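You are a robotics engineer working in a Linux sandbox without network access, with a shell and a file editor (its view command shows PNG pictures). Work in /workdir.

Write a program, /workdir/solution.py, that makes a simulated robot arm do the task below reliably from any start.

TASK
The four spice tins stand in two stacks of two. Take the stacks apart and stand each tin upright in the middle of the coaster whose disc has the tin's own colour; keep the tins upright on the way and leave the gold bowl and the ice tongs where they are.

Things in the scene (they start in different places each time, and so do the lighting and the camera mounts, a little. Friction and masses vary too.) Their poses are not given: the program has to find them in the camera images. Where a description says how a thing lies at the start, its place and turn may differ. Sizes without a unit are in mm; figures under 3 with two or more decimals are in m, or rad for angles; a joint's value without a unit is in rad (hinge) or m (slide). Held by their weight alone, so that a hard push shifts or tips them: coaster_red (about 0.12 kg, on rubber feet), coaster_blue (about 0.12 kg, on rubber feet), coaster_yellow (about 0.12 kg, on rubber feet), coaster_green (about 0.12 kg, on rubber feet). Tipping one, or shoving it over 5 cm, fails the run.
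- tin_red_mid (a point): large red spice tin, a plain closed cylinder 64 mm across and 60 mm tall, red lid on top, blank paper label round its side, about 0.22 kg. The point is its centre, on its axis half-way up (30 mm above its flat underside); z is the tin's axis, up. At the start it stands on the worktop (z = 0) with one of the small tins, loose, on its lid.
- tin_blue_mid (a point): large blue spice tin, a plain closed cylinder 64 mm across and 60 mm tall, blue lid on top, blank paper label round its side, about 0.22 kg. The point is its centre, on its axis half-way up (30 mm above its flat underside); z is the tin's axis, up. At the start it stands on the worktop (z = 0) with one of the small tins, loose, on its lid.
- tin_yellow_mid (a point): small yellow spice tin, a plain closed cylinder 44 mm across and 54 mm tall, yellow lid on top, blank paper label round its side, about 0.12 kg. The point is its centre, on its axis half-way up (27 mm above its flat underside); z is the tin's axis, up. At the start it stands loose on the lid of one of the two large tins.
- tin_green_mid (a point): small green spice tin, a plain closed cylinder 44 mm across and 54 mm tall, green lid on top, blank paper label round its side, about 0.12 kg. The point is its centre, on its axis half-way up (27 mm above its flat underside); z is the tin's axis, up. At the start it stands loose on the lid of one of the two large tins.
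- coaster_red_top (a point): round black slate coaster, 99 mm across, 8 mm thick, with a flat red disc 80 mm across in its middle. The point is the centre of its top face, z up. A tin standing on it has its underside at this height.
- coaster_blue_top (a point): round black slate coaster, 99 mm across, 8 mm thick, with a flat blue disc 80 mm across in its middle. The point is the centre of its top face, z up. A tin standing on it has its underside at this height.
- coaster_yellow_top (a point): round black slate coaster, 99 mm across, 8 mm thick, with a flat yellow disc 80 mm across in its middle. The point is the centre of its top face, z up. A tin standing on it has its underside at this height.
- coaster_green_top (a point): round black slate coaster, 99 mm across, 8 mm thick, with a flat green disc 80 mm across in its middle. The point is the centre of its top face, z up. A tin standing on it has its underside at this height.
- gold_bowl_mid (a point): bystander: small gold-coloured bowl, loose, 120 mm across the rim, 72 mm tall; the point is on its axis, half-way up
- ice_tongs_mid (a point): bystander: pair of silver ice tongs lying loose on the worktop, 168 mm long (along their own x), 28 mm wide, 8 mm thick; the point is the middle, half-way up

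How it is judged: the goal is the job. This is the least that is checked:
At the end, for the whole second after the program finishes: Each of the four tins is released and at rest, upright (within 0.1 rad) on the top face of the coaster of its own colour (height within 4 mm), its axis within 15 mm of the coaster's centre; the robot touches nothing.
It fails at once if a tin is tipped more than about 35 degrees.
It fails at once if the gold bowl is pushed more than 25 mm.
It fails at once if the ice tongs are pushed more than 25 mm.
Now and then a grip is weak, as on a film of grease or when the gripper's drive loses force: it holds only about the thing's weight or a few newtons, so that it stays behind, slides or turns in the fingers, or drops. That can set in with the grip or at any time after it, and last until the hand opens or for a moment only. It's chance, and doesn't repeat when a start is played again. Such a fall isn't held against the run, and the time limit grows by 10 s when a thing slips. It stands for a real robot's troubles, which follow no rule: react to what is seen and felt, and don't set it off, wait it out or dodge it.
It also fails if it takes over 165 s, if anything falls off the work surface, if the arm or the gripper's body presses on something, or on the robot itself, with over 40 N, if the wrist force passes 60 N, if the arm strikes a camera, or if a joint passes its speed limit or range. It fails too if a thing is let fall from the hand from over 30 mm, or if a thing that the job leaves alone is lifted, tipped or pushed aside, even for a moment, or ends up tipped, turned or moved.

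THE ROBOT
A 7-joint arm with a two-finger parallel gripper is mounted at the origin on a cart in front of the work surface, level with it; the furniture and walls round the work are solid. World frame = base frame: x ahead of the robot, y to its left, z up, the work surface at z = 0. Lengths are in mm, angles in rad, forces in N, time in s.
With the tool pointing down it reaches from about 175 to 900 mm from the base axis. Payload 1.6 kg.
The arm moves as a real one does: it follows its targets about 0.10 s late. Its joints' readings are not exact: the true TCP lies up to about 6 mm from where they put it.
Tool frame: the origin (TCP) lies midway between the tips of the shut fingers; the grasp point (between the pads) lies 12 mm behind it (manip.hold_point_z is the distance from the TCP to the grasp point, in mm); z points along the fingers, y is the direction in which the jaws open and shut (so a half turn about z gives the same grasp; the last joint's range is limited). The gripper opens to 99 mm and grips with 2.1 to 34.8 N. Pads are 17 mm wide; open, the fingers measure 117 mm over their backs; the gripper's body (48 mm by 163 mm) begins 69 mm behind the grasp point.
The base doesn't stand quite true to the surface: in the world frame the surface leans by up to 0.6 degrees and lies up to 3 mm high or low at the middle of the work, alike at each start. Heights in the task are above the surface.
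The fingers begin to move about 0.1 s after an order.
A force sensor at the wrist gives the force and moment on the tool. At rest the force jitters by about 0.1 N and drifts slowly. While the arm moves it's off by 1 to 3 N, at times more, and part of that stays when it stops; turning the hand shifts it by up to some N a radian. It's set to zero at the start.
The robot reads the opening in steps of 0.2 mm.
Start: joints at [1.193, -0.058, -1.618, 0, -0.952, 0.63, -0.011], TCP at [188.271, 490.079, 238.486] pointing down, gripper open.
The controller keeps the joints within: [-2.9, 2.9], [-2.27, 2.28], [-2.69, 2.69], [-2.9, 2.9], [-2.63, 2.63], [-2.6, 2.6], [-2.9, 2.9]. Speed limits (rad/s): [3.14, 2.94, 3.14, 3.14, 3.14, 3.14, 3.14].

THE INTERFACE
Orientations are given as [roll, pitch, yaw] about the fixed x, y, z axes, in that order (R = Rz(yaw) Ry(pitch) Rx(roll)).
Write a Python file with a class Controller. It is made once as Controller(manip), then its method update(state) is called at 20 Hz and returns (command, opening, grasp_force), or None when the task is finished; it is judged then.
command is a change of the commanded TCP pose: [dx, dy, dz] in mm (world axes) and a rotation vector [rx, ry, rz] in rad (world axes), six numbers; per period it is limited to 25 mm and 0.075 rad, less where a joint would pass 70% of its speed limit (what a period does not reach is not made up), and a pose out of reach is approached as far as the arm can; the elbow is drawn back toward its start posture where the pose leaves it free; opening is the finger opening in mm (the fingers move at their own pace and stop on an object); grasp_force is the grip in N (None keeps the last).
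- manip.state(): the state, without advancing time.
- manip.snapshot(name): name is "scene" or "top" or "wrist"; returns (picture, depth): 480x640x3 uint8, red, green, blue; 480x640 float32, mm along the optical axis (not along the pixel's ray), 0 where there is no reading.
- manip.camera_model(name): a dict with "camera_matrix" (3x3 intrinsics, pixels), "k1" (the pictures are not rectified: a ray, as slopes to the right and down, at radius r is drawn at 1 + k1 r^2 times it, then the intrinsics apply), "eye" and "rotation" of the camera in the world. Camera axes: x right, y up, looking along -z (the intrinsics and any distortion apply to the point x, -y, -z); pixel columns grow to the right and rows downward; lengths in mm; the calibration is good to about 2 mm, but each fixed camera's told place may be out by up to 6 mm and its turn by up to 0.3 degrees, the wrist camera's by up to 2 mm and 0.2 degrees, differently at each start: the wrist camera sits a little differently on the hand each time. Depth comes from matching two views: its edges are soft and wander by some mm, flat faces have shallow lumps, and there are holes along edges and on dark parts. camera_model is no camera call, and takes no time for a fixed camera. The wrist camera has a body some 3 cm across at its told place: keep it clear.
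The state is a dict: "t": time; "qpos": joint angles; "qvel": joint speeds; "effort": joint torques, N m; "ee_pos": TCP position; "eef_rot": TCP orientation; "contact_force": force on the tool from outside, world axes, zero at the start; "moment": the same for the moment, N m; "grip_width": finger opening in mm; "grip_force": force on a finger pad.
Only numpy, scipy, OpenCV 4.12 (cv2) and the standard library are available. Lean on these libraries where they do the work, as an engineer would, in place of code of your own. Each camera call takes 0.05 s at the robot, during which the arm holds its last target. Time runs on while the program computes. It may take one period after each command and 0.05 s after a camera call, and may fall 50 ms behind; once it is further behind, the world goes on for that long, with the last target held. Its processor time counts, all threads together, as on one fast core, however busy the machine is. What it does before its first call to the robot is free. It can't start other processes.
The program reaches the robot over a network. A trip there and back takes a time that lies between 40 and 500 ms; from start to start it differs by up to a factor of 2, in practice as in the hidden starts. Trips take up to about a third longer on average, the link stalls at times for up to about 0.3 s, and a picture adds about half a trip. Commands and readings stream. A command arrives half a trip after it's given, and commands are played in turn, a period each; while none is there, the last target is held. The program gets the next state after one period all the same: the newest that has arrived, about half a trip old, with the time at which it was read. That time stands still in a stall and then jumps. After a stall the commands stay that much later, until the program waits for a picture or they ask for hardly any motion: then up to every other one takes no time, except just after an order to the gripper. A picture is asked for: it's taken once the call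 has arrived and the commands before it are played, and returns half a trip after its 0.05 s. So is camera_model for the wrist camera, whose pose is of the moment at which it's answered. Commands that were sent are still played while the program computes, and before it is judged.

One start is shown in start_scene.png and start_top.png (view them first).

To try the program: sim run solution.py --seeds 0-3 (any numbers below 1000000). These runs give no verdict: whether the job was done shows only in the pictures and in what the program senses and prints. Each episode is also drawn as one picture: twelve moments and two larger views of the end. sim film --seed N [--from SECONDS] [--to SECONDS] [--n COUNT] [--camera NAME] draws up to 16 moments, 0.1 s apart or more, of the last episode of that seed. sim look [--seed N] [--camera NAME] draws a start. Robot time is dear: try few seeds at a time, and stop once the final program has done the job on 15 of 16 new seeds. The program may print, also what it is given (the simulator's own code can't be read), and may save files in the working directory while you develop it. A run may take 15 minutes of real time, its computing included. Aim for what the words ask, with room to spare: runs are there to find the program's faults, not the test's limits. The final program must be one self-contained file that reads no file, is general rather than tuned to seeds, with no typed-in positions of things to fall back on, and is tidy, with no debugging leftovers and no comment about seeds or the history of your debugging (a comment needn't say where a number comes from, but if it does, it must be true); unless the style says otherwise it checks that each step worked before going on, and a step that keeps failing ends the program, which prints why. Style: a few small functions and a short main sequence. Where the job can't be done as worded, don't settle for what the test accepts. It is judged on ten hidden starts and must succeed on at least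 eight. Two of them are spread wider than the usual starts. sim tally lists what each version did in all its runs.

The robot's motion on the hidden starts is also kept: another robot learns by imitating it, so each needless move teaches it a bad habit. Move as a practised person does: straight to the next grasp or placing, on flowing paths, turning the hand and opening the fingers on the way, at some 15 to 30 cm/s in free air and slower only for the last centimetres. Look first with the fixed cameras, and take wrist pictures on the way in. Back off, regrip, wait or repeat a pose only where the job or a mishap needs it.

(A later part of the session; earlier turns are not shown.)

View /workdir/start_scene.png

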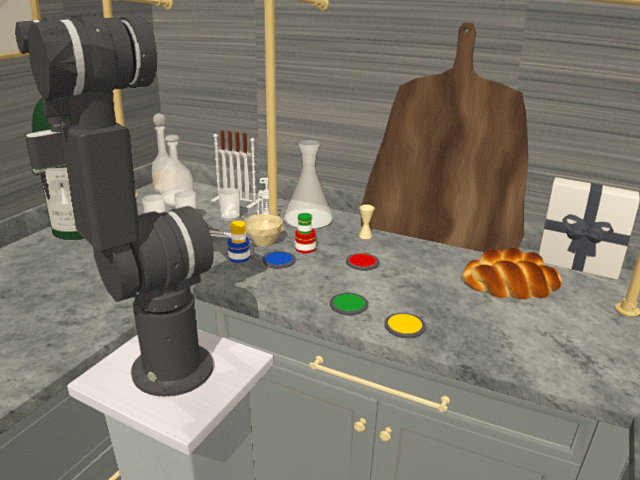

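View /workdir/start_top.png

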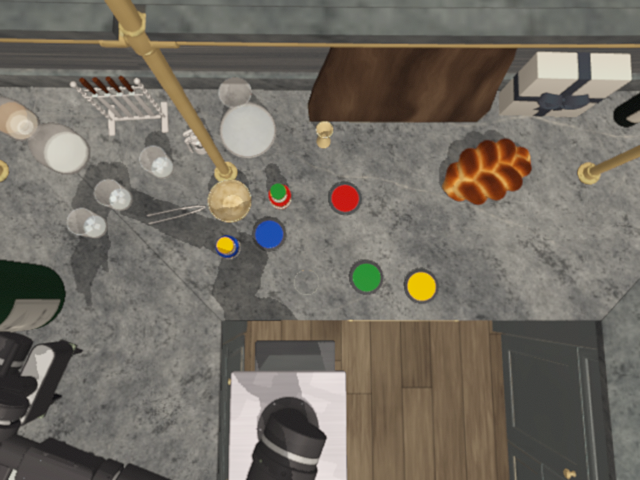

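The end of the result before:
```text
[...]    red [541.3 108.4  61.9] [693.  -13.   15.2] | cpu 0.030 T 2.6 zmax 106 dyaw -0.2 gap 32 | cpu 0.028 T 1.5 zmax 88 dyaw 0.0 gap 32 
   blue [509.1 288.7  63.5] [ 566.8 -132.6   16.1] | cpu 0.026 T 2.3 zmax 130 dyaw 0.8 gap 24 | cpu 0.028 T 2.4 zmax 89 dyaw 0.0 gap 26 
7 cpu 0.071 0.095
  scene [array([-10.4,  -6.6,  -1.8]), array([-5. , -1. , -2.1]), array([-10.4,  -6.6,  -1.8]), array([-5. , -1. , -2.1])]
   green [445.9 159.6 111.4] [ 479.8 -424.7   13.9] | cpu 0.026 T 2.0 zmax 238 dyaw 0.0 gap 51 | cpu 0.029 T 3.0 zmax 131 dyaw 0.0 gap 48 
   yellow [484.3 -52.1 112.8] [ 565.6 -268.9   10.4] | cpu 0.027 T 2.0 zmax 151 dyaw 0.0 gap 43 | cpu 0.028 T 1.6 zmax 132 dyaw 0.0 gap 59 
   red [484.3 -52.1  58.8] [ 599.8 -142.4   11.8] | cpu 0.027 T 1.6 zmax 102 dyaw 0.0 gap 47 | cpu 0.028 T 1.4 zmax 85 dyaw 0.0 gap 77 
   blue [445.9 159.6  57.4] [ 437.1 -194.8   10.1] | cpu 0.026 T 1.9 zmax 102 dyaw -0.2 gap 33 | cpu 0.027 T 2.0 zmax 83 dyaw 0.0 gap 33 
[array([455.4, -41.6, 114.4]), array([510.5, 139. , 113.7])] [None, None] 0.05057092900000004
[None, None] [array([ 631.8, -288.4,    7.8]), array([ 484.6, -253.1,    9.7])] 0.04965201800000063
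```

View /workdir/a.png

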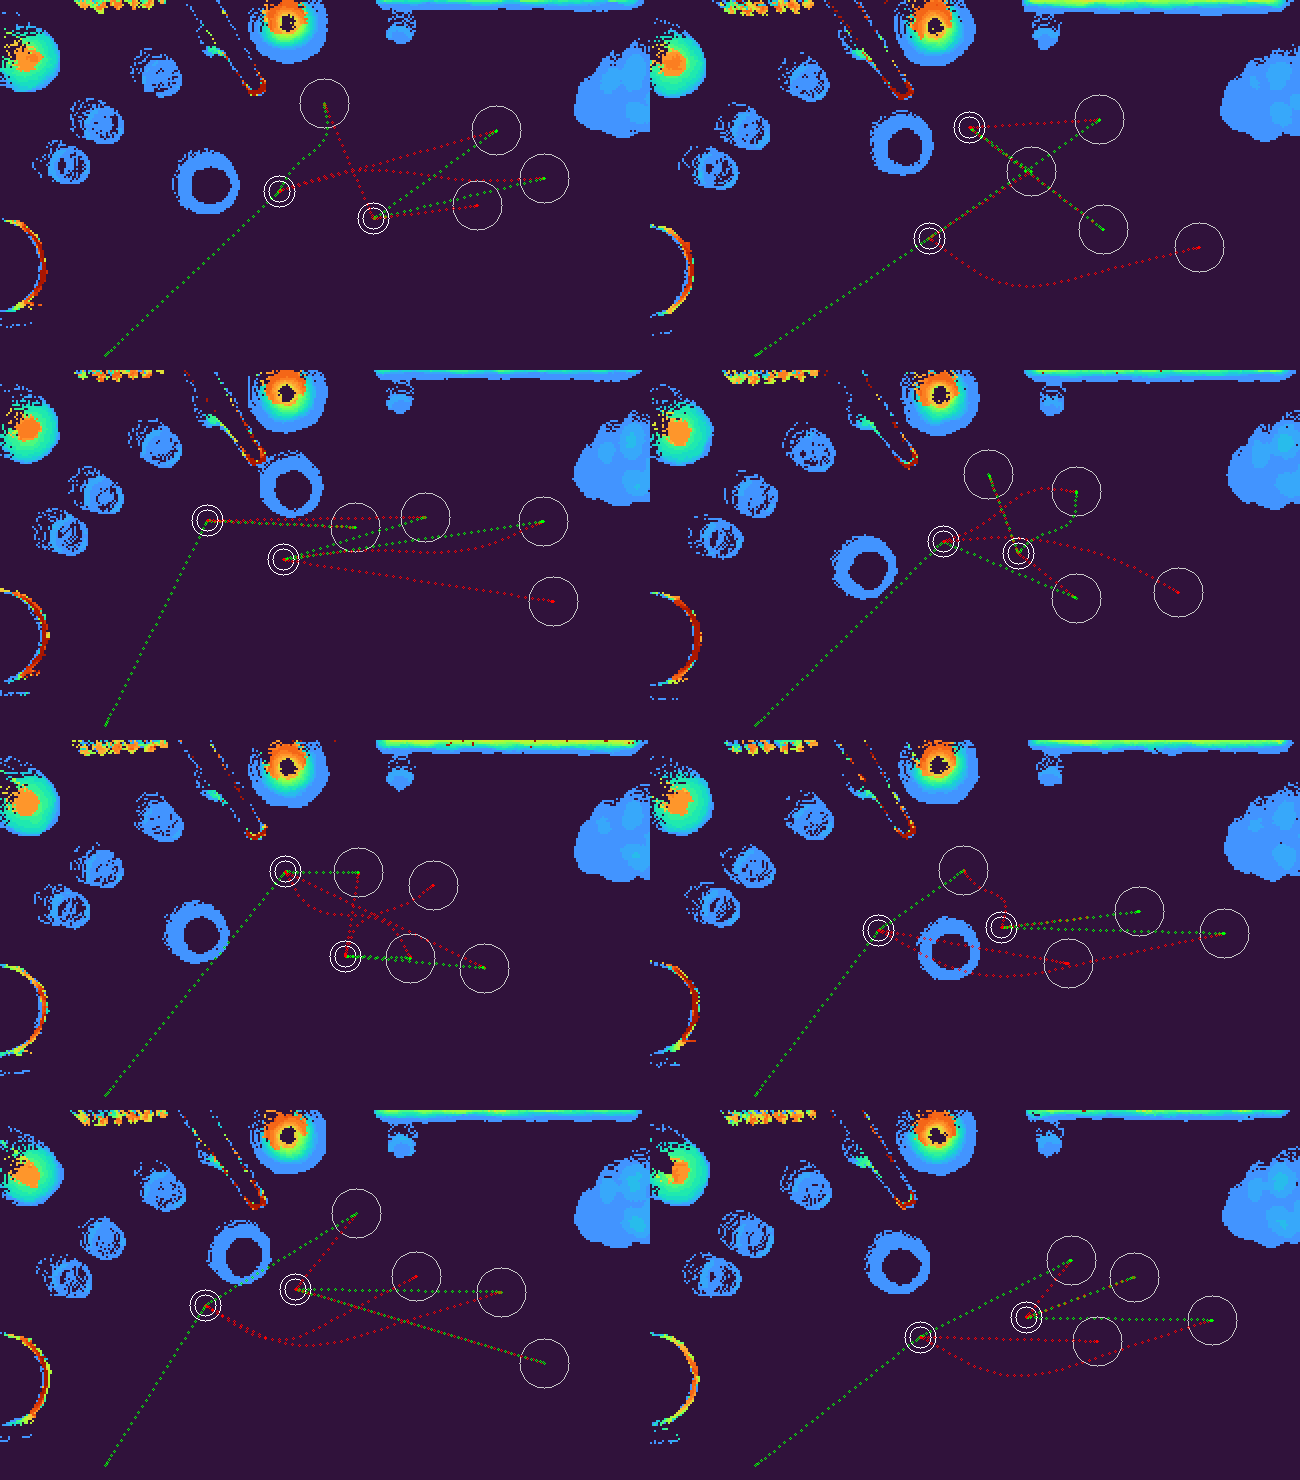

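```bash
cd /workdir; cat > wrap.txt <<'E'

import pickle as _pk
np.set_printoptions(precision=1,suppress=True,linewidth=200)
_C=Controller; _fd=find_disc; _L=dict(log=[],pics=[],ev=[]); _me=[]
def find_disc(view,colour,radius,heights,near=None):
    r=_fd(view,colour,radius,heights,near)
    if _me and _me[0].tins: _L['ev'].append((_me[0].state['t'],_me[0].phase,colour,radius,near,r))
    return r
class _M:
    def __init__(s,m): s.m=m; s.state=m.state
    def camera_model(s,n): _L[n]=s.m.camera_model(n); return _L[n]
    def snapshot(s,n):
        r=s.m.snapshot(n); _L['pics'].append((n,r,s.m.state(),_me[0].pose.copy())); return r
class Controller(_C):
    phase='start'
    def __init__(s,m): _me.append(s); super().__init__(_M(m))
    def update(s,st):
        r=super().update(st); _L['log'].append((st,s.pose.copy(),s.opening,s.phase))
        if r is None:
            k=int(_L['top']['eye'][0]*1000); print('log',k,'t',st['t'])
            print(' '.join('%s:%s'%(e[2],None if e[5] is None else e[5]-e[4]) for e in _L['ev'] if e[1]=='release'), 'unseen',[e[:4] for e in _L['ev'] if e[5] is None])
            _pk.dump(_L,open('data/l_%d.pkl'%k,'wb'))
        return r
def _w(n):
    f=getattr(_C,n)
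    def g(s,*a):
        s.phase=n; return (yield from f(s,*a))
    setattr(Controller,n,g)
for _n in 'reach grasp carry set_down release find_again'.split(): _w(_n)
E
cat > go.sh <<'E'
cat solution.py wrap.txt > dev.py; sim run dev.py --seeds $1
E
cat > show.py <<'E'
import pickle,sys,numpy as np,cv2
np.set_printoptions(precision=1,suppress=True,linewidth=200)
L=pickle.load(open('data/l_%s.pkl'%sys.argv[1],'rb'))
for e in L['ev']: print(round(e[0],1),*e[1:],None if e[5] is None or e[4] is None else e[5]-e[4])
if len(sys.argv)>2:
  for s,p,o,ph in L['log']:
    if float(sys.argv[2])<s['t']<float(sys.argv[3]): print('%.2f'%s['t'],ph,p[:3],s['ee_pos']-p[:3],s['contact_force'],'%.0f %.1f %.1f'%(o,s['grip_width'],s['grip_force']))
P=[cv2.putText(cv2.resize(r[0],(400,300)),'%.1f'%s['t'],(5,20),0,.6,(255,255,255)) for n,r,s,p in L['pics']]
P+=[P[0]*0]*(-len(P)%4)
cv2.imwrite('a.png',np.vstack([np.hstack(P[i:i+4]) for i in range(0,len(P),4)])[...,::-1])
E
sh go.sh 3-4
```

```text
seed 3: ran (28.98 s, 0.31 s of it while the program computed)
  peaks (forces smoothed over 0.04 s; joint_speed as a share of its limit): {'wrist_N': 13.51, 'joint_speed': 0.25}
  printed:
    All four tins stand on their coasters.
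    log 355030 t 27.6
    green:[ 0.8 -0.1  0.1] yellow:[ 1.6 -0.4 -3. ] red:[ 0.7 -0.5  1. ] blue:[-0.3 -0.1  0.4] unseen []
seed 4: ran (28.35 s, 0.21 s of it while the program computed)
  peaks (forces smoothed over 0.04 s; joint_speed as a share of its limit): {'wrist_N': 15.29, 'joint_speed': 0.26}
  printed:
    All four tins stand on their coasters.
    log 355636 t 26.9833
    green:[-0.4 -0.3  0.1] yellow:[ 1.3 -0.4 -1.5] red:[ 0.1 -0.9 -0.5] blue:[-0.2 -0.3  0.6] unseen []
seed 3 drawn, picture: /workdir/pics/film_11_3.png
seed 4 drawn, picture: /workdir/pics/film_11_4.png
2 run
```

```bash
cd /workdir; python3 show.py 355030 2.5 14.5
```

View /workdir/a.png

View /workdir/pics/film_11_4.png

```text
2.9 reach green 22.0 [555.9 114.7 115.2] [555.  122.9 113.1] [-0.9  8.1 -2.1]
6.2 set_down green 40.0 [ 655.6 -144.4   10.3] [ 652.9 -145.3    7.2] [-2.7 -0.8 -3.2]
6.4 set_down green 22.0 [ 655.6 -144.4   89.3] [ 653.9 -144.4   88.2] [-1.8  0.  -1.1]
7.5 release green 22.0 [ 652.9 -145.3   61.2] [ 653.7 -145.3   61.2] [ 0.8 -0.1  0.1]
9.2 reach yellow 22.0 [532.2 -27.7 113. ] [531.5 -28.  110.1] [-0.7 -0.3 -3. ]
12.1 set_down yellow 40.0 [688.6  30.3  10.8] [685.9  27.3   9.1] [-2.7 -3.  -1.7]
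12.4 set_down yellow 22.0 [688.6  30.3  89.8] [686.9  31.2  93. ] [-1.7  0.9  3.2]
14.0 release yellow 22.0 [685.9  27.3  63.1] [687.6  26.9  60.1] [ 1.6 -0.4 -3. ]
15.6 reach red 32.0 [532.2 -27.7  59. ] [532.2 -26.1  57.7] [-0.   1.6 -1.3]
18.6 set_down red 40.0 [ 443.4 -144.    10.9] [ 442.5 -142.7    8.3] [-0.9  1.2 -2.6]
18.8 set_down red 32.0 [ 443.4 -144.    95.9] [ 441.6 -142.7   96.2] [-1.8  1.2  0.4]
19.7 release red 32.0 [ 442.5 -142.7   68.3] [ 443.2 -143.3   69.3] [ 0.7 -0.5  1. ]
21.7 reach blue 32.0 [555.  122.9  59.1] [552.9 123.4  57.7] [-2.1  0.6 -1.4]
25.6 set_down blue 40.0 [ 454.1 -349.8   11.9] [ 452.5 -347.     8.5] [-1.6  2.8 -3.4]
25.8 set_down blue 32.0 [ 454.1 -349.8   96.9] [ 452.8 -348.5   97.6] [-1.3  1.3  0.7]
26.8 release blue 32.0 [ 452.5 -347.    68.5] [ 452.2 -347.1   68.9] [-0.3 -0.1  0.4]
2.51 reach [546.1 124.8 155.1] [-38.3  37.9  15.5] [-0.8 -0.8 -0.5] 68 68.0 0.0
2.55 reach [550.9 119.9 150.9] [-35.   34.7  17.7] [-1.  -0.6  0.2] 68 68.0 0.0
2.61 reach [553.9 116.8 146.7] [-27.2  26.8  18.4] [ 0.3 -0.3 -1.2] 68 68.0 0.0
2.66 reach [555.4 115.3 143.3] [-20.1  19.7  18.2] [ 1.2 -0.4 -1.5] 68 68.0 0.0
2.71 reach [555.8 114.8 141.2] [-13.5  12.7  16.2] [ 0.7 -0.7 -0.7] 68 68.0 0.0
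2.76 reach [555.9 114.7 140.4] [-8.2  7.  12.5] [ 0.6 -0.6  0.3] 68 68.0 0.0
2.81 reach [555.9 114.7 140.2] [-4.4  3.1  8.1] [ 0.8 -0.9 -0.7] 68 68.0 0.0
2.86 grasp [555.9 114.9 140. ] [-2.3  0.8  4.3] [ 0.5 -0.9 -0.9] 68 68.0 0.0
3.07 grasp [555.9 115.2 139.5] [-0.3 -0.2  1.5] [-0.2 -0.3 -0.3] 68 68.0 0.0
3.11 grasp [555.8 116.  138.2] [-0.  -0.9  3.1] [-0.1 -0.  -0.8] 68 68.0 0.0
3.17 grasp [555.7 117.2 136.1] [ 0.2 -2.   5.4] [-0.1  0.  -0.3] 68 68.0 0.0
3.23 grasp [555.5 118.9 133. ] [ 0.5 -3.4  8.5] [ 0.2 -0.7 -0.1] 68 68.0 0.0
3.27 grasp [555.3 120.6 128.9] [ 1.  -4.7 12.4] [-0.2 -0.1 -0.5] 68 68.0 0.0
3.32 grasp [555.1 121.9 123.8] [ 1.4 -5.6 16.9] [ 0.1 -0.7  0. ] 68 68.0 0.0
3.38 grasp [555.1 122.7 117.9] [ 1.7 -5.2 21. ] [-0.1 -0.6 -0.1] 68 68.0 0.0
3.42 grasp [555.  122.9 111.7] [ 1.7 -4.3 25. ] [-0.3 -0.2  0.2] 68 68.0 0.0
3.47 grasp [555.  122.9 105.3] [ 1.4 -2.7 27.7] [-0.2 -0.  -0.2] 68 68.0 0.0
3.52 grasp [555.  122.9  99. ] [ 1.  -1.  28.2] [-0.3  0.1 -0.2] 68 68.0 0.0
3.57 grasp [555.  122.9  93.3] [ 0.7 -0.1 29. ] [-0.9  0.3  0.4] 68 68.0 0.0
3.62 grasp [555.  122.9  88.6] [ 0.3  0.5 27.4] [-0.2 -0.2 -0.7] 68 68.0 0.0
3.67 grasp [555.  122.9  84.8] [-0.1  0.6 23.3] [-0.4 -0.2 -0.5] 68 68.0 0.0
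3.73 grasp [555.  122.9  82.2] [-0.3  0.5 19.3] [ 0.4  0.5 -0. ] 68 68.0 0.0
3.77 grasp [555.  122.9  80.5] [-0.6  0.5 15.8] [ 0.4 -0.  -0.1] 68 68.0 0.0
3.83 grasp [555.  122.9  79.6] [-0.8  0.4 10.4] [ 0.3 -0.1 -1. ] 68 68.0 0.0
3.88 grasp [555.  122.9  79.2] [-0.9  0.4  6.5] [-0.2 -0.1 -1. ] 68 68.0 0.0
3.92 grasp [555.  122.9  79.1] [-0.8  0.4  4. ] [ 0.3  0.4 -0.5] 68 68.0 0.0
3.98 grasp [555.  122.9  79.1] [-0.7  0.5  1.7] [-0.1 -0.3 -0.3] 0 68.0 0.0
4.03 grasp [555.  122.9  79.1] [-0.4  0.5  0.7] [ 0.1 -0.3 -0.6] 0 68.0 0.0
4.08 grasp [555.  122.9  79.1] [-0.1  0.6  0.5] [-0.5 -0.2 -0.2] 0 68.0 0.0
4.12 grasp [555.  122.9  79.1] [0.2 0.6 0.5] [-0.2 -0.3 -0.1] 0 68.0 0.0
4.17 grasp [555.  122.9  79.1] [0.3 0.7 0.6] [-0.2 -0.2 -0.2] 0 66.9 0.0
4.22 grasp [555.  122.9  79.1] [0.3 0.7 0.6] [-0.2  0.  -0.1] 0 58.9 0.0
4.28 grasp [555.  122.9  79.1] [0.4 0.7 0.7] [ 0.1 -0.3 -0.1] 0 47.3 0.0
4.33 carry [555.  122.9  79.4] [0.5 0.7 0.4] [-0.  -0.5 -0.6] 0 42.4 20.0
4.38 carry [555.  122.9  80.8] [ 0.5  0.7 -0.9] [-0.1 -0.5 -0.5] 0 42.4 20.0
4.42 carry [555.  122.9  83.8] [ 0.5  0.7 -3.9] [-0.3 -0.2 -0.5] 0 42.4 20.0
4.47 carry [555.  122.9  88.8] [ 0.5  0.6 -8.9] [-0.3  0.  -0.3] 0 42.4 20.0
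4.52 carry [555.  122.9  95.8] [  0.5   0.6 -15.9] [-0.6 -0.1 -1.9] 0 42.4 20.0
4.58 carry [555.1 122.8 104.4] [  0.1   0.5 -24.1] [-0.2  0.2 -2.2] 0 42.4 20.0
4.62 carry [555.3 122.1 113.3] [ -1.2   1.  -31.5] [-0.7  0.4 -2.5] 0 42.4 20.0
4.66 carry [556.1 120.  121. ] [ -2.5   3.  -37.1] [-0.2 -0.1 -2.8] 0 42.4 20.0
4.72 carry [557.7 115.8 126.5] [ -4.3   7.1 -35.2] [-0.   0.3 -3.2] 0 42.4 20.0
4.78 carry [560.1 109.3 129.9] [ -6.2  13.6 -30.4] [-0.6 -0.2 -3.2] 0 42.4 20.0
4.83 carry [563.4 100.5 131.2] [ -8.4  22.  -22.1] [-0.5  0.9 -2.5] 0 42.4 20.0
4.88 carry [567.5  89.7 130.5] [-10.8  31.5 -11.8] [-0.   1.7 -2.2] 0 42.4 20.0
4.92 carry [572.4  77.8 128.2] [-13.4  40.5  -1.6] [ 0.3  0.8 -2.2] 0 42.4 20.0
4.97 carry [578.   65.5 125.3] [-16.4  47.4   6.7] [-0.9  1.2 -0.9] 0 42.4 20.0
5.03 carry [584.5  53.5 122.3] [-19.9  51.7  12.2] [ 0.8  0.6 -1.4] 0 42.4 20.0
5.08 carry [591.7  41.9 119.3] [-24.   53.4  15.2] [ 1.  -0.6 -1.2] 0 42.4 20.0
5.12 carry [599.4  30.6 116.3] [-27.9  53.2  16.3] [ 0.2 -0.3 -1.6] 0 42.4 20.0
5.17 carry [607.6  19.6 113.4] [-31.3  51.9  16.3] [-0.3 -1.2 -1.9] 0 42.4 20.0
5.22 carry [616.2   9.  110.5] [-35.3  52.3  16.4] [-0.5 -1.5 -2. ] 0 42.4 20.0
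5.28 carry [625.1  -1.4 107.6] [-36.7  48.6  15.3] [ 0.  -0.6 -2.6] 0 42.4 20.0
5.32 carry [633.7 -12.  104.7] [-39.4  49.5  15.5] [ 0.5 -1.4 -1.5] 0 42.4 20.0
5.37 carry [641.8 -23.1 101.8] [-39.6  49.3  15.3] [ 0.8 -0.2 -1.2] 0 42.4 20.0
5.42 carry [648.8 -34.8  98.8] [-38.2  50.   15.2] [-0.2  0.3 -1.4] 0 42.4 20.0
5.47 carry [654.5 -47.1  95.8] [-33.8  50.   14.7] [-0.3  0.3 -2.7] 0 42.4 20.0
5.52 carry [658.6 -60.   92.7] [-30.6  54.1  15.2] [-0.3  0.  -2.4] 0 42.4 20.0
5.58 carry [661.1 -73.4  89.8] [-23.2  54.8  14.5] [ 0.8 -0.2 -1.7] 0 42.4 20.0
5.62 carry [661.7 -87.   86.9] [-16.3  57.   14.1] [ 0.6  0.1 -1.4] 0 42.4 20.0
5.67 carry [ 661.  -100.5   83.8] [-9.2 58.6 13.7] [ 0.8 -0.1 -1. ] 0 42.4 20.0
5.72 carry [ 659.5 -113.2   80.4] [-2.9 58.7 13.7] [-0.2 -0.1 -0.1] 0 42.4 20.0
5.76 carry [ 658.2 -124.3   76.3] [ 0.8 61.1 15.6] [ 0.9  0.3 -1.1] 0 42.4 20.0
5.83 carry [ 657.1 -133.    71.6] [ 4.2 51.9 15.9] [ 1.2 -0.1 -2.5] 0 42.4 20.0
5.88 carry [ 656.3 -139.    66.6] [ 4.7 44.4 17.8] [-0.5  1.2 -2.3] 0 42.4 20.0
5.91 carry [ 655.9 -142.5   61.9] [ 4.3 39.1 20.5] [-1.7 -0.1 -2.2] 0 42.4 20.0
5.97 carry [ 655.7 -144.    58.4] [ 3.  24.4 20.1] [ 0.4  0.1 -1.9] 0 42.4 20.0
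6.03 carry [ 655.7 -144.4   56.3] [ 2.3 14.7 18.7] [-0.9 -1.3 -2. ] 0 42.4 20.0
6.08 carry [ 655.6 -144.4   55.5] [ 1.6  7.3 15.2] [ 0.1 -1.7 -1.6] 0 42.4 20.0
6.12 carry [ 655.6 -144.4   55.3] [ 0.8  2.7 10.5] [-0.1 -2.  -2.3] 0 42.4 20.0
6.17 set_down [ 655.6 -144.4   55.3] [0.  0.8 6.5] [-0.2 -1.3 -1.9] 0 42.4 20.0
6.40 set_down [ 655.6 -144.5   55.2] [-0.4  0.4 -0.1] [ 0.3  0.1 -2. ] 0 42.4 20.0
6.45 set_down [ 655.5 -144.6   54.5] [-0.1  0.6  0.9] [-0.2 -0.3 -1.6] 0 42.4 20.0
6.49 set_down [ 655.3 -144.7   53. ] [0.3 0.9 2.6] [-0.  -0.2 -1.7] 0 42.4 20.0
6.55 set_down [ 655.  -145.    50.6] [0.7 1.1 5.3] [-0.2 -0.1 -1.8] 0 42.4 20.0
6.60 set_down [ 654.8 -145.2   47.1] [1.  1.3 8.8] [-0.2  0.1 -1.4] 0 42.4 20.0
6.64 set_down [ 654.7 -145.2   42.8] [ 1.3  1.4 13.1] [-0.3  0.3 -1.5] 0 42.4 20.0
6.70 set_down [ 654.7 -145.3   38.3] [ 1.9  1.3 17.1] [-0.2  0.2 -1.2] 0 42.4 20.0
6.75 set_down [ 654.7 -145.3   34.3] [ 2.2  1.2 19.6] [ 0.6  0.4 -1.1] 0 42.4 20.0
6.80 set_down [ 654.7 -145.3   31.3] [ 2.1  1.  19.7] [-0.  -0.4 -1.9] 0 42.4 20.0
6.84 set_down [ 654.7 -145.3   29.3] [ 1.7  0.9 18.2] [-0.3  0.1 -2.4] 0 42.4 20.0
6.90 set_down [ 654.7 -145.3   28.3] [ 0.9  0.9 13.5] [ 0.1 -0.2 -2.4] 0 42.4 20.0
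6.95 set_down [ 654.7 -145.3   27.9] [0.2 0.9 8.9] [-0.2  0.1 -2.6] 0 42.4 20.0
7.00 set_down [ 654.7 -145.3   27.8] [-0.5  0.9  4.6] [ 0.3 -0.3 -2.1] 0 42.4 20.0
7.05 set_down [ 654.7 -145.3   27.8] [-0.9  0.9  1.5] [ 0.3 -0.2 -2.3] 0 42.4 20.0
7.10 release [ 654.7 -145.3   27.8] [-1.   0.8 -0. ] [-3.  -0.5  8.7] 68 42.4 20.0
7.14 release [ 654.7 -145.3   27.8] [-0.9  0.7  0. ] [-3.5  0.6  4.3] 68 42.4 20.0
7.20 release [ 654.7 -145.3   27.8] [-0.5  0.6  0.1] [-0.6 -0.1 -0.5] 68 42.4 20.0
7.25 release [ 654.7 -145.3   27.8] [0.1 0.5 0.1] [ 0.2 -0.3 -1.4] 68 42.4 20.0
7.30 release [ 654.7 -145.3   27.8] [0.3 0.4 0.1] [ 0.1 -0.3 -0.7] 68 43.5 0.0
7.32 release [ 654.7 -145.3   27.8] [0.4 0.4 0.2] [-0.2 -0.2 -0.6] 68 45.5 0.0
7.32 release [ 654.7 -145.3   27.8] [0.4 0.4 0.2] [-0.2 -0.2 -0.6] 68 45.5 0.0
7.45 reach [ 654.7 -145.3   28.1] [0.6 0.4 0.1] [-0.3 -0.1 -0.4] 68 65.8 0.0
7.73 reach [ 654.7 -145.3   29.4] [ 0.5  0.3 -1.1] [ 0.  -0.5 -0.3] 68 68.0 0.0
7.78 reach [ 654.7 -145.3   32.4] [ 0.4  0.3 -4.2] [ 0.  -0.4 -0.6] 68 68.0 0.0
7.83 reach [ 654.7 -145.3   37.4] [ 0.3  0.3 -9.2] [ 0.  -0.3 -0.7] 68 68.0 0.0
7.88 reach [ 654.7 -145.3   44.4] [  0.1   0.4 -16. ] [-0.  -0.4 -0.3] 68 68.0 0.0
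7.93 reach [ 654.6 -145.3   53.4] [ -0.1   0.4 -24.4] [-0.1 -0.2 -0.4] 68 68.0 0.0
7.98 reach [ 653.7 -145.2   63.4] [  0.2   0.5 -32.7] [-0.7 -0.1 -1. ] 68 68.0 0.0
8.03 reach [ 651.1 -145.1   73.3] [  2.4   0.5 -38.9] [-0.3 -0.7 -1. ] 68 68.0 0.0
8.08 reach [ 645.9 -144.9   82. ] [  7.5   0.3 -41.7] [ 0.4  0.1 -1.1] 68 68.0 0.0
8.12 reach [ 637.8 -144.6   89.4] [ 15.7  -0.  -42.4] [ 0.1 -0.7 -0.5] 68 68.0 0.0
8.18 reach [ 627.1 -144.    95.3] [ 26.5  -0.7 -36.9] [ 0.  -1.1 -0.7] 68 68.0 0.0
8.23 reach [ 615.5 -142.5  100.2] [ 37.2  -2.3 -31.1] [-0.   0.2  0.1] 68 68.0 0.0
8.28 reach [ 604.6 -139.4  104.4] [ 45.2  -5.6 -25.1] [0.5 0.2 0.7] 68 68.0 0.0
8.32 reach [ 595.5 -133.8  108.7] [ 49.8 -11.2 -22. ] [ 1.3 -0.6  0.5] 68 68.0 0.0
8.38 reach [ 588.1 -125.4  113.4] [ 46.8 -19.  -18.3] [ 0.1 -1.2  1.7] 68 68.0 0.0
8.43 reach [ 582.4 -114.7  118.1] [ 43.3 -28.7 -18.4] [ 0.3 -1.8  0.3] 68 68.0 0.0
8.47 reach [ 578.  -102.5  122.9] [ 37.8 -39.1 -19. ] [ 0.3 -1.   0.1] 68 68.0 0.0
8.53 reach [574.3 -89.9 127.7] [ 28.6 -47.3 -18.3] [-0.  -1.3 -0.5] 68 68.0 0.0
8.58 reach [570.  -77.5 132.5] [ 22.6 -52.2 -17.4] [-0.2 -1.2 -0.1] 68 68.0 0.0
8.63 reach [564.7 -65.8 137.4] [ 21.2 -54.8 -17.3] [-0.7 -0.6 -0.4] 68 68.0 0.0
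8.68 reach [558.4 -55.5 142.3] [ 23.3 -55.9 -17.9] [-0.3 -0.6  0.5] 68 68.0 0.0
8.73 reach [551.8 -47.  146.5] [ 25.3 -50.1 -16.4] [-0.1  0.2 -1.3] 68 68.0 0.0
8.78 reach [545.5 -40.4 149.4] [ 27.7 -44.2 -14.7] [-0.6  0.  -0.3] 68 68.0 0.0
8.82 reach [540.1 -35.3 150.3] [ 29.1 -39.1 -11.9] [-0.8  0.4 -0.9] 68 68.0 0.0
8.87 reach [536.2 -31.5 148.8] [ 28.5 -33.3  -6.8] [-0.8 -0.2 -0.9] 68 68.0 0.0
8.93 reach [533.8 -29.2 145.6] [ 22.6 -22.5   2.1] [ 0.8 -0.2 -0.2] 68 68.0 0.0
8.98 reach [532.6 -28.1 142. ] [ 17.5 -15.9   9.4] [ 1.3 -0.7 -0.2] 68 68.0 0.0
9.03 reach [532.3 -27.8 139.4] [ 12.4 -10.2  14.5] [ 0.3  1.2 -0.2] 68 68.0 0.0
9.08 reach [532.2 -27.7 138.3] [ 8.3 -5.8 16. ] [-0.   1.2  0.2] 68 68.0 0.0
9.13 reach [532.2 -27.7 138. ] [ 5.2 -2.8 14.2] [-0.2  0.  -0.4] 68 68.0 0.0
9.18 grasp [532.2 -27.7 137.8] [ 2.6 -1.1 10.4] [ 0.1  0.  -0.2] 68 68.0 0.0
9.41 grasp [532.2 -27.7 137.2] [-0.4 -0.  -0.5] [-0.1 -0.1 -0.9] 68 68.0 0.0
9.46 grasp [532.1 -27.8 135.7] [-0.3 -0.   1.1] [-0.3 -0.3 -0.5] 68 68.0 0.0
9.51 grasp [532.  -27.8 133.2] [-0.   0.   3.7] [ 0.2 -0.3 -0.4] 68 68.0 0.0
9.56 grasp [531.9 -27.9 129.7] [0.4 0.2 7.5] [ 0.  -0.7  0.1] 68 68.0 0.0
9.61 grasp [531.7 -27.9 125.2] [ 1.1  0.3 12.1] [-0.3 -0.3 -0.1] 68 68.0 0.0
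9.66 grasp [531.6 -28.  119.8] [ 1.6  0.3 17. ] [-0.  -0.1  0.1] 68 68.0 0.0
9.71 grasp [531.6 -28.  113.6] [ 1.7  0.4 21.4] [-0.4 -0.5  0.4] 68 68.0 0.0
9.76 grasp [531.5 -28.  107.2] [ 1.6  0.4 24.9] [ 0.  -0.1  0.7] 68 68.0 0.0
9.81 grasp [531.5 -28.  100.7] [ 1.4  0.4 27.1] [-0.  -0.1 -0.1] 68 68.0 0.0
9.85 grasp [531.5 -28.   94.6] [ 1.1  0.4 28.8] [ 0.1 -0.7  0.2] 68 68.0 0.0
9.91 grasp [531.5 -28.   89.1] [ 0.6  0.5 27.1] [ 0.1 -0.3  0.5] 68 68.0 0.0
9.96 grasp [531.5 -28.   84.6] [ 0.3  0.5 24.8] [-0.3 -0.6 -0.9] 68 68.0 0.0
10.01 grasp [531.5 -28.   81. ] [-0.1  0.5 21.5] [-0.2 -0.4 -0.8] 68 68.0 0.0
10.05 grasp [531.5 -28.   78.7] [-0.3  0.5 18.4] [ 0.   0.3 -1.2] 68 68.0 0.0
10.11 grasp [531.5 -28.   77.1] [-0.6  0.5 12.9] [-0.2  0.3 -0.9] 68 68.0 0.0
10.16 grasp [531.5 -28.   76.5] [-0.8  0.5  8.7] [ 0.1 -0.3 -1. ] 68 68.0 0.0
10.21 grasp [531.5 -28.   76.1] [-0.8  0.5  5.2] [-0.1 -0.2 -0.8] 68 68.0 0.0
10.25 grasp [531.5 -28.   76.1] [-0.8  0.5  3. ] [-0.1 -0.7 -1. ] 68 68.0 0.0
10.31 grasp [531.5 -28.   76.1] [-0.5  0.5  1.1] [-0.6 -0.6 -0.7] 0 68.0 0.0
10.36 grasp [531.5 -28.   76.1] [-0.2  0.4  0.5] [-0.3 -0.6 -0.6] 0 68.0 0.0
10.40 grasp [531.5 -28.   76.1] [0.1 0.4 0.5] [-0.3 -0.  -0.8] 0 68.0 0.0
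10.46 grasp [531.5 -28.   76.1] [0.3 0.4 0.5] [-0.8 -0.2 -0.4] 0 68.0 0.0
10.51 grasp [531.5 -28.   76.1] [0.4 0.4 0.6] [-0.5 -0.2 -0.3] 0 66.0 0.0
10.56 grasp [531.5 -28.   76.1] [0.5 0.4 0.7] [-0.4  0.2 -0.4] 0 57.1 0.0
10.61 grasp [531.5 -28.   76.1] [0.5 0.4 0.8] [-0.4 -0.  -0.4] 0 45.3 0.5
10.66 carry [531.5 -28.   76.4] [0.7 0.3 0.5] [-0.3 -0.4 -0.6] 0 42.1 20.0
10.71 carry [531.5 -28.   77.8] [ 0.7  0.3 -0.9] [ 0.1 -0.3  0.2] 0 42.1 20.0
10.76 carry [531.5 -28.   80.8] [ 0.7  0.3 -3.9] [ 0.  -0.3 -0.1] 0 42.1 20.0
10.81 carry [531.5 -28.   85.8] [ 0.7  0.3 -8.9] [ 0.  -0.3 -0. ] 0 42.1 20.0
10.86 carry [531.5 -28.   92.8] [  0.6   0.3 -15.8] [ 0.3 -0.1 -1.9] 0 42.1 20.0
10.89 carry [531.6 -28.  101.5] [  0.2   0.3 -24.4] [ 0.1 -0.3 -2.4] 0 42.1 20.0
10.96 carry [532.1 -27.8 110.8] [ -1.6   0.2 -32. ] [-0.5 -0.  -2.7] 0 42.1 20.0
11.00 carry [533.7 -27.2 119. ] [ -3.9  -0.3 -37.5] [ 0.5 -0.5 -3.1] 0 42.1 20.0
11.06 carry [536.8 -26.  124.7] [ -7.2  -1.5 -36.5] [-0.7  0.5 -2. ] 0 42.1 20.0
11.08 carry [541.7 -24.2 127.8] [-11.8  -3.3 -35.6] [-0.1  0.6 -3.7] 0 42.1 20.0
11.08 carry [548.3 -21.8 128.1] [-18.4  -5.7 -36. ] [-0.1  0.6 -3.7] 0 42.1 20.0
11.20 carry [556.6 -18.7 126.2] [-23.   -8.6 -11.6] [ 0.   0.8 -0.5] 0 42.1 20.0
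11.25 carry [566.5 -15.  122.7] [-29.9 -12.1  -1.2] [ 0.1  0.5 -0.7] 0 42.1 20.0
11.31 carry [577.8 -10.9 118.3] [-40.1 -15.6   7.3] [-0.3 -0.3 -2.3] 0 42.1 20.0
11.35 carry [589.9  -6.4 113.7] [-51.2 -19.1  14.2] [-1.5  0.  -1.6] 0 42.1 20.0
11.41 carry [602.2  -1.8 109. ] [-58.6 -21.5  21.1] [-1.1  0.1 -1.5] 0 42.1 20.0
11.46 carry [614.6   2.8 104.2] [-63.7 -23.5  26.1] [-1.7 -0.8 -1.2] 0 42.1 20.0
11.51 carry [626.9   7.4  99.5] [-67.  -25.   29.1] [-0.3  0.1 -1.2] 0 42.1 20.0
11.56 carry [639.3  12.   94.7] [-69.3 -25.8  30.3] [-1.   0.1 -1.2] 0 42.1 20.0
11.61 carry [651.6  16.5  90. ] [-70.6 -26.1  30.2] [ 0.1 -0.  -2.1] 0 42.1 20.0
11.66 carry [663.2  20.8  85.3] [-70.6 -26.   29.5] [ 0.2 -1.  -1.7] 0 42.1 20.0
11.71 carry [673.1  24.5  80. ] [-68.5 -25.1  29.1] [-0.2  0.6 -1.1] 0 42.1 20.0
11.76 carry [680.6  27.3  74.2] [-63.8 -23.2  29.4] [ 0.  -0.3 -2.4] 0 42.1 20.0
11.81 carry [685.2  29.   68.1] [-56.2 -20.3  30.3] [-1.5  0.3 -3.2] 0 42.1 20.0
11.86 carry [687.5  29.8  62.7] [-46.2 -16.5  30.7] [ 0.3  0.2 -3.1] 0 42.1 20.0
11.90 carry [688.3  30.2  58.9] [-37.  -13.1  30.4] [ 1.   0.1 -1.1] 0 42.1 20.0
11.96 carry [688.6  30.2  56.8] [-23.8  -8.3  26.6] [ 0.7  0.9 -2.7] 0 42.1 20.0
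12.01 carry [688.6  30.3  56. ] [-14.1  -4.8  21.7] [ 1.4  0.2 -2.5] 0 42.1 20.0
12.06 carry [688.6  30.3  55.8] [-7.  -2.1 15.5] [ 1.   0.  -2.1] 0 42.1 20.0
12.11 set_down [688.6  30.3  55.8] [-3.  -0.5  9. ] [ 1.3  0.2 -1.5] 0 42.1 20.0
12.39 set_down [688.6  30.2  55.7] [-0.1  0.6  1.6] [ 0.   0.2 -1.3] 0 42.1 20.0
12.44 set_down [688.5  29.8  55.1] [0.3 1.  3. ] [-0.  -0.3 -1.7] 0 42.1 20.0
12.49 set_down [688.3  29.1  53.8] [0.6 1.7 4.5] [ 0.  -0.1 -1.9] 0 42.1 20.0
12.54 set_down [688.   28.1  51.6] [0.9 2.8 6.7] [-0.2  0.1 -1.9] 0 42.1 20.0
12.59 set_down [687.8  27.1  48.4] [1.2 3.7 9.6] [-0.2  0.3 -2.4] 0 42.1 20.0
12.64 set_down [687.7  26.5  44.3] [ 1.5  4.1 13.1] [ 0.2 -0.4 -1.9] 0 42.1 20.0
12.69 set_down [687.6  26.4  39.7] [ 1.8  3.8 16.7] [-0.4  0.2 -1.1] 0 42.1 20.0
12.73 set_down [687.6  26.4  35.2] [ 2.   3.  19.6] [ 0.2  0.1 -1.5] 0 42.1 20.0
12.79 set_down [687.6  26.4  31.4] [ 1.7  1.8 19.9] [-0.  -0.1 -0.8] 0 42.1 20.0
12.84 set_down [687.6  26.4  28.5] [ 1.2  1.  18.6] [-0.3 -0.2 -1.4] 0 42.1 20.0
12.89 set_down [687.6  26.4  26.8] [ 0.7  0.5 15.5] [ 0.7 -0.4 -2.4] 0 42.1 20.0
12.94 set_down [687.6  26.4  25.8] [ 0.2  0.3 11.3] [ 1.1  0.2 -1.8] 0 42.1 20.0
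12.97 set_down [687.6  26.4  25.5] [-0.2  0.3  8.4] [ 0.3  0.3 -2.4] 0 42.1 20.0
13.03 set_down [687.6  26.4  25.4] [-0.7  0.3  4.3] [ 0.4 -0.  -1.9] 0 42.1 20.0
13.09 set_down [687.6  26.4  25.4] [-1.   0.2  0.7] [-0.3  0.1 -2.3] 0 42.1 20.0
13.14 set_down [687.6  26.4  25.4] [-0.9  0.2 -0.4] [-0.2 -0.1 -2.3] 0 42.1 20.0
13.19 set_down [687.6  26.4  25.4] [-0.6  0.3 -0.5] [-0.1 -0.4 -2. ] 0 42.1 20.0
13.24 set_down [687.6  26.4  25. ] [-0.3  0.3  0. ] [-0.2 -0.3 -1.9] 0 42.1 20.0
13.29 set_down [687.6  26.4  24.6] [-0.1  0.3  0.6] [-0.4 -0.4 -2. ] 0 42.1 20.0
13.34 set_down [687.6  26.4  24.2] [0.  0.3 1.3] [-0.3 -0.2 -1.7] 0 42.1 20.0
13.39 set_down [687.6  26.4  23.8] [0.1 0.3 1.9] [-0.  -0.2 -2.4] 0 42.1 20.0
13.44 set_down [687.6  26.4  23.4] [0.2 0.3 2.3] [ 0.1 -0.1 -2.1] 0 42.1 20.0
13.49 set_down [687.6  26.4  23. ] [0.4 0.3 2.7] [ 0.2  0.  -1.9] 0 42.1 20.0
13.54 set_down [687.6  26.4  22.6] [0.5 0.3 3. ] [-0.2 -0.  -2.2] 0 42.1 20.0
13.59 set_down [687.6  26.4  22.2] [0.5 0.3 3.1] [ 0.1 -0.3 -2.6] 0 42.1 20.0
13.63 set_down [687.6  26.4  21.8] [0.5 0.3 3.2] [ 0.2  0.2 -2.1] 0 42.1 20.0
13.69 set_down [687.6  26.4  21.4] [0.5 0.3 3. ] [-0.1 -0.2 -1.6] 0 42.1 20.0
13.74 set_down [687.6  26.4  21. ] [0.6 0.3 2.9] [-0.2 -0.4 -1.7] 0 42.1 20.0
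13.78 release [687.6  26.4  21. ] [0.6 0.3 2.6] [-0.7 -0.5  2.4] 68 42.1 20.0
13.83 release [687.6  26.4  21. ] [0.7 0.3 2.4] [-1.1  0.1  6.4] 68 42.1 20.0
13.89 release [687.6  26.4  21. ] [0.7 0.3 2.4] [-1.4 -0.1  6.3] 68 42.1 20.0
13.94 release [687.6  26.4  21. ] [0.8 0.3 2.4] [-1.9 -0.   7.9] 68 42.1 20.0
13.99 release [687.6  26.4  21. ] [0.9 0.3 2.4] [-0.1 -0.6  0.9] 68 42.6 0.1
14.04 reach [687.6  26.4  21.4] [1.3 0.3 1.6] [-0.1  0.1  0.1] 68 49.5 0.0
14.27 reach [687.6  26.4  22.7] [ 0.4  0.3 -1.3] [-0.4  0.2 -0.4] 68 67.8 0.0
14.32 reach [687.6  26.4  25.7] [ 0.4  0.3 -4.3] [-0.1 -0.2 -0.3] 68 68.0 0.0
14.37 reach [687.6  26.4  30.7] [ 0.4  0.3 -9.3] [ 0.1  0.  -0.3] 68 68.0 0.0
14.42 reach [687.6  26.4  37.7] [  0.4   0.3 -16.3] [-0.  -0.1 -0.3] 68 68.0 0.0
14.47 reach [687.6  26.3  46.7] [ -0.1   0.3 -24.8] [-0.   0.2 -0.6] 68 68.0 0.0
```

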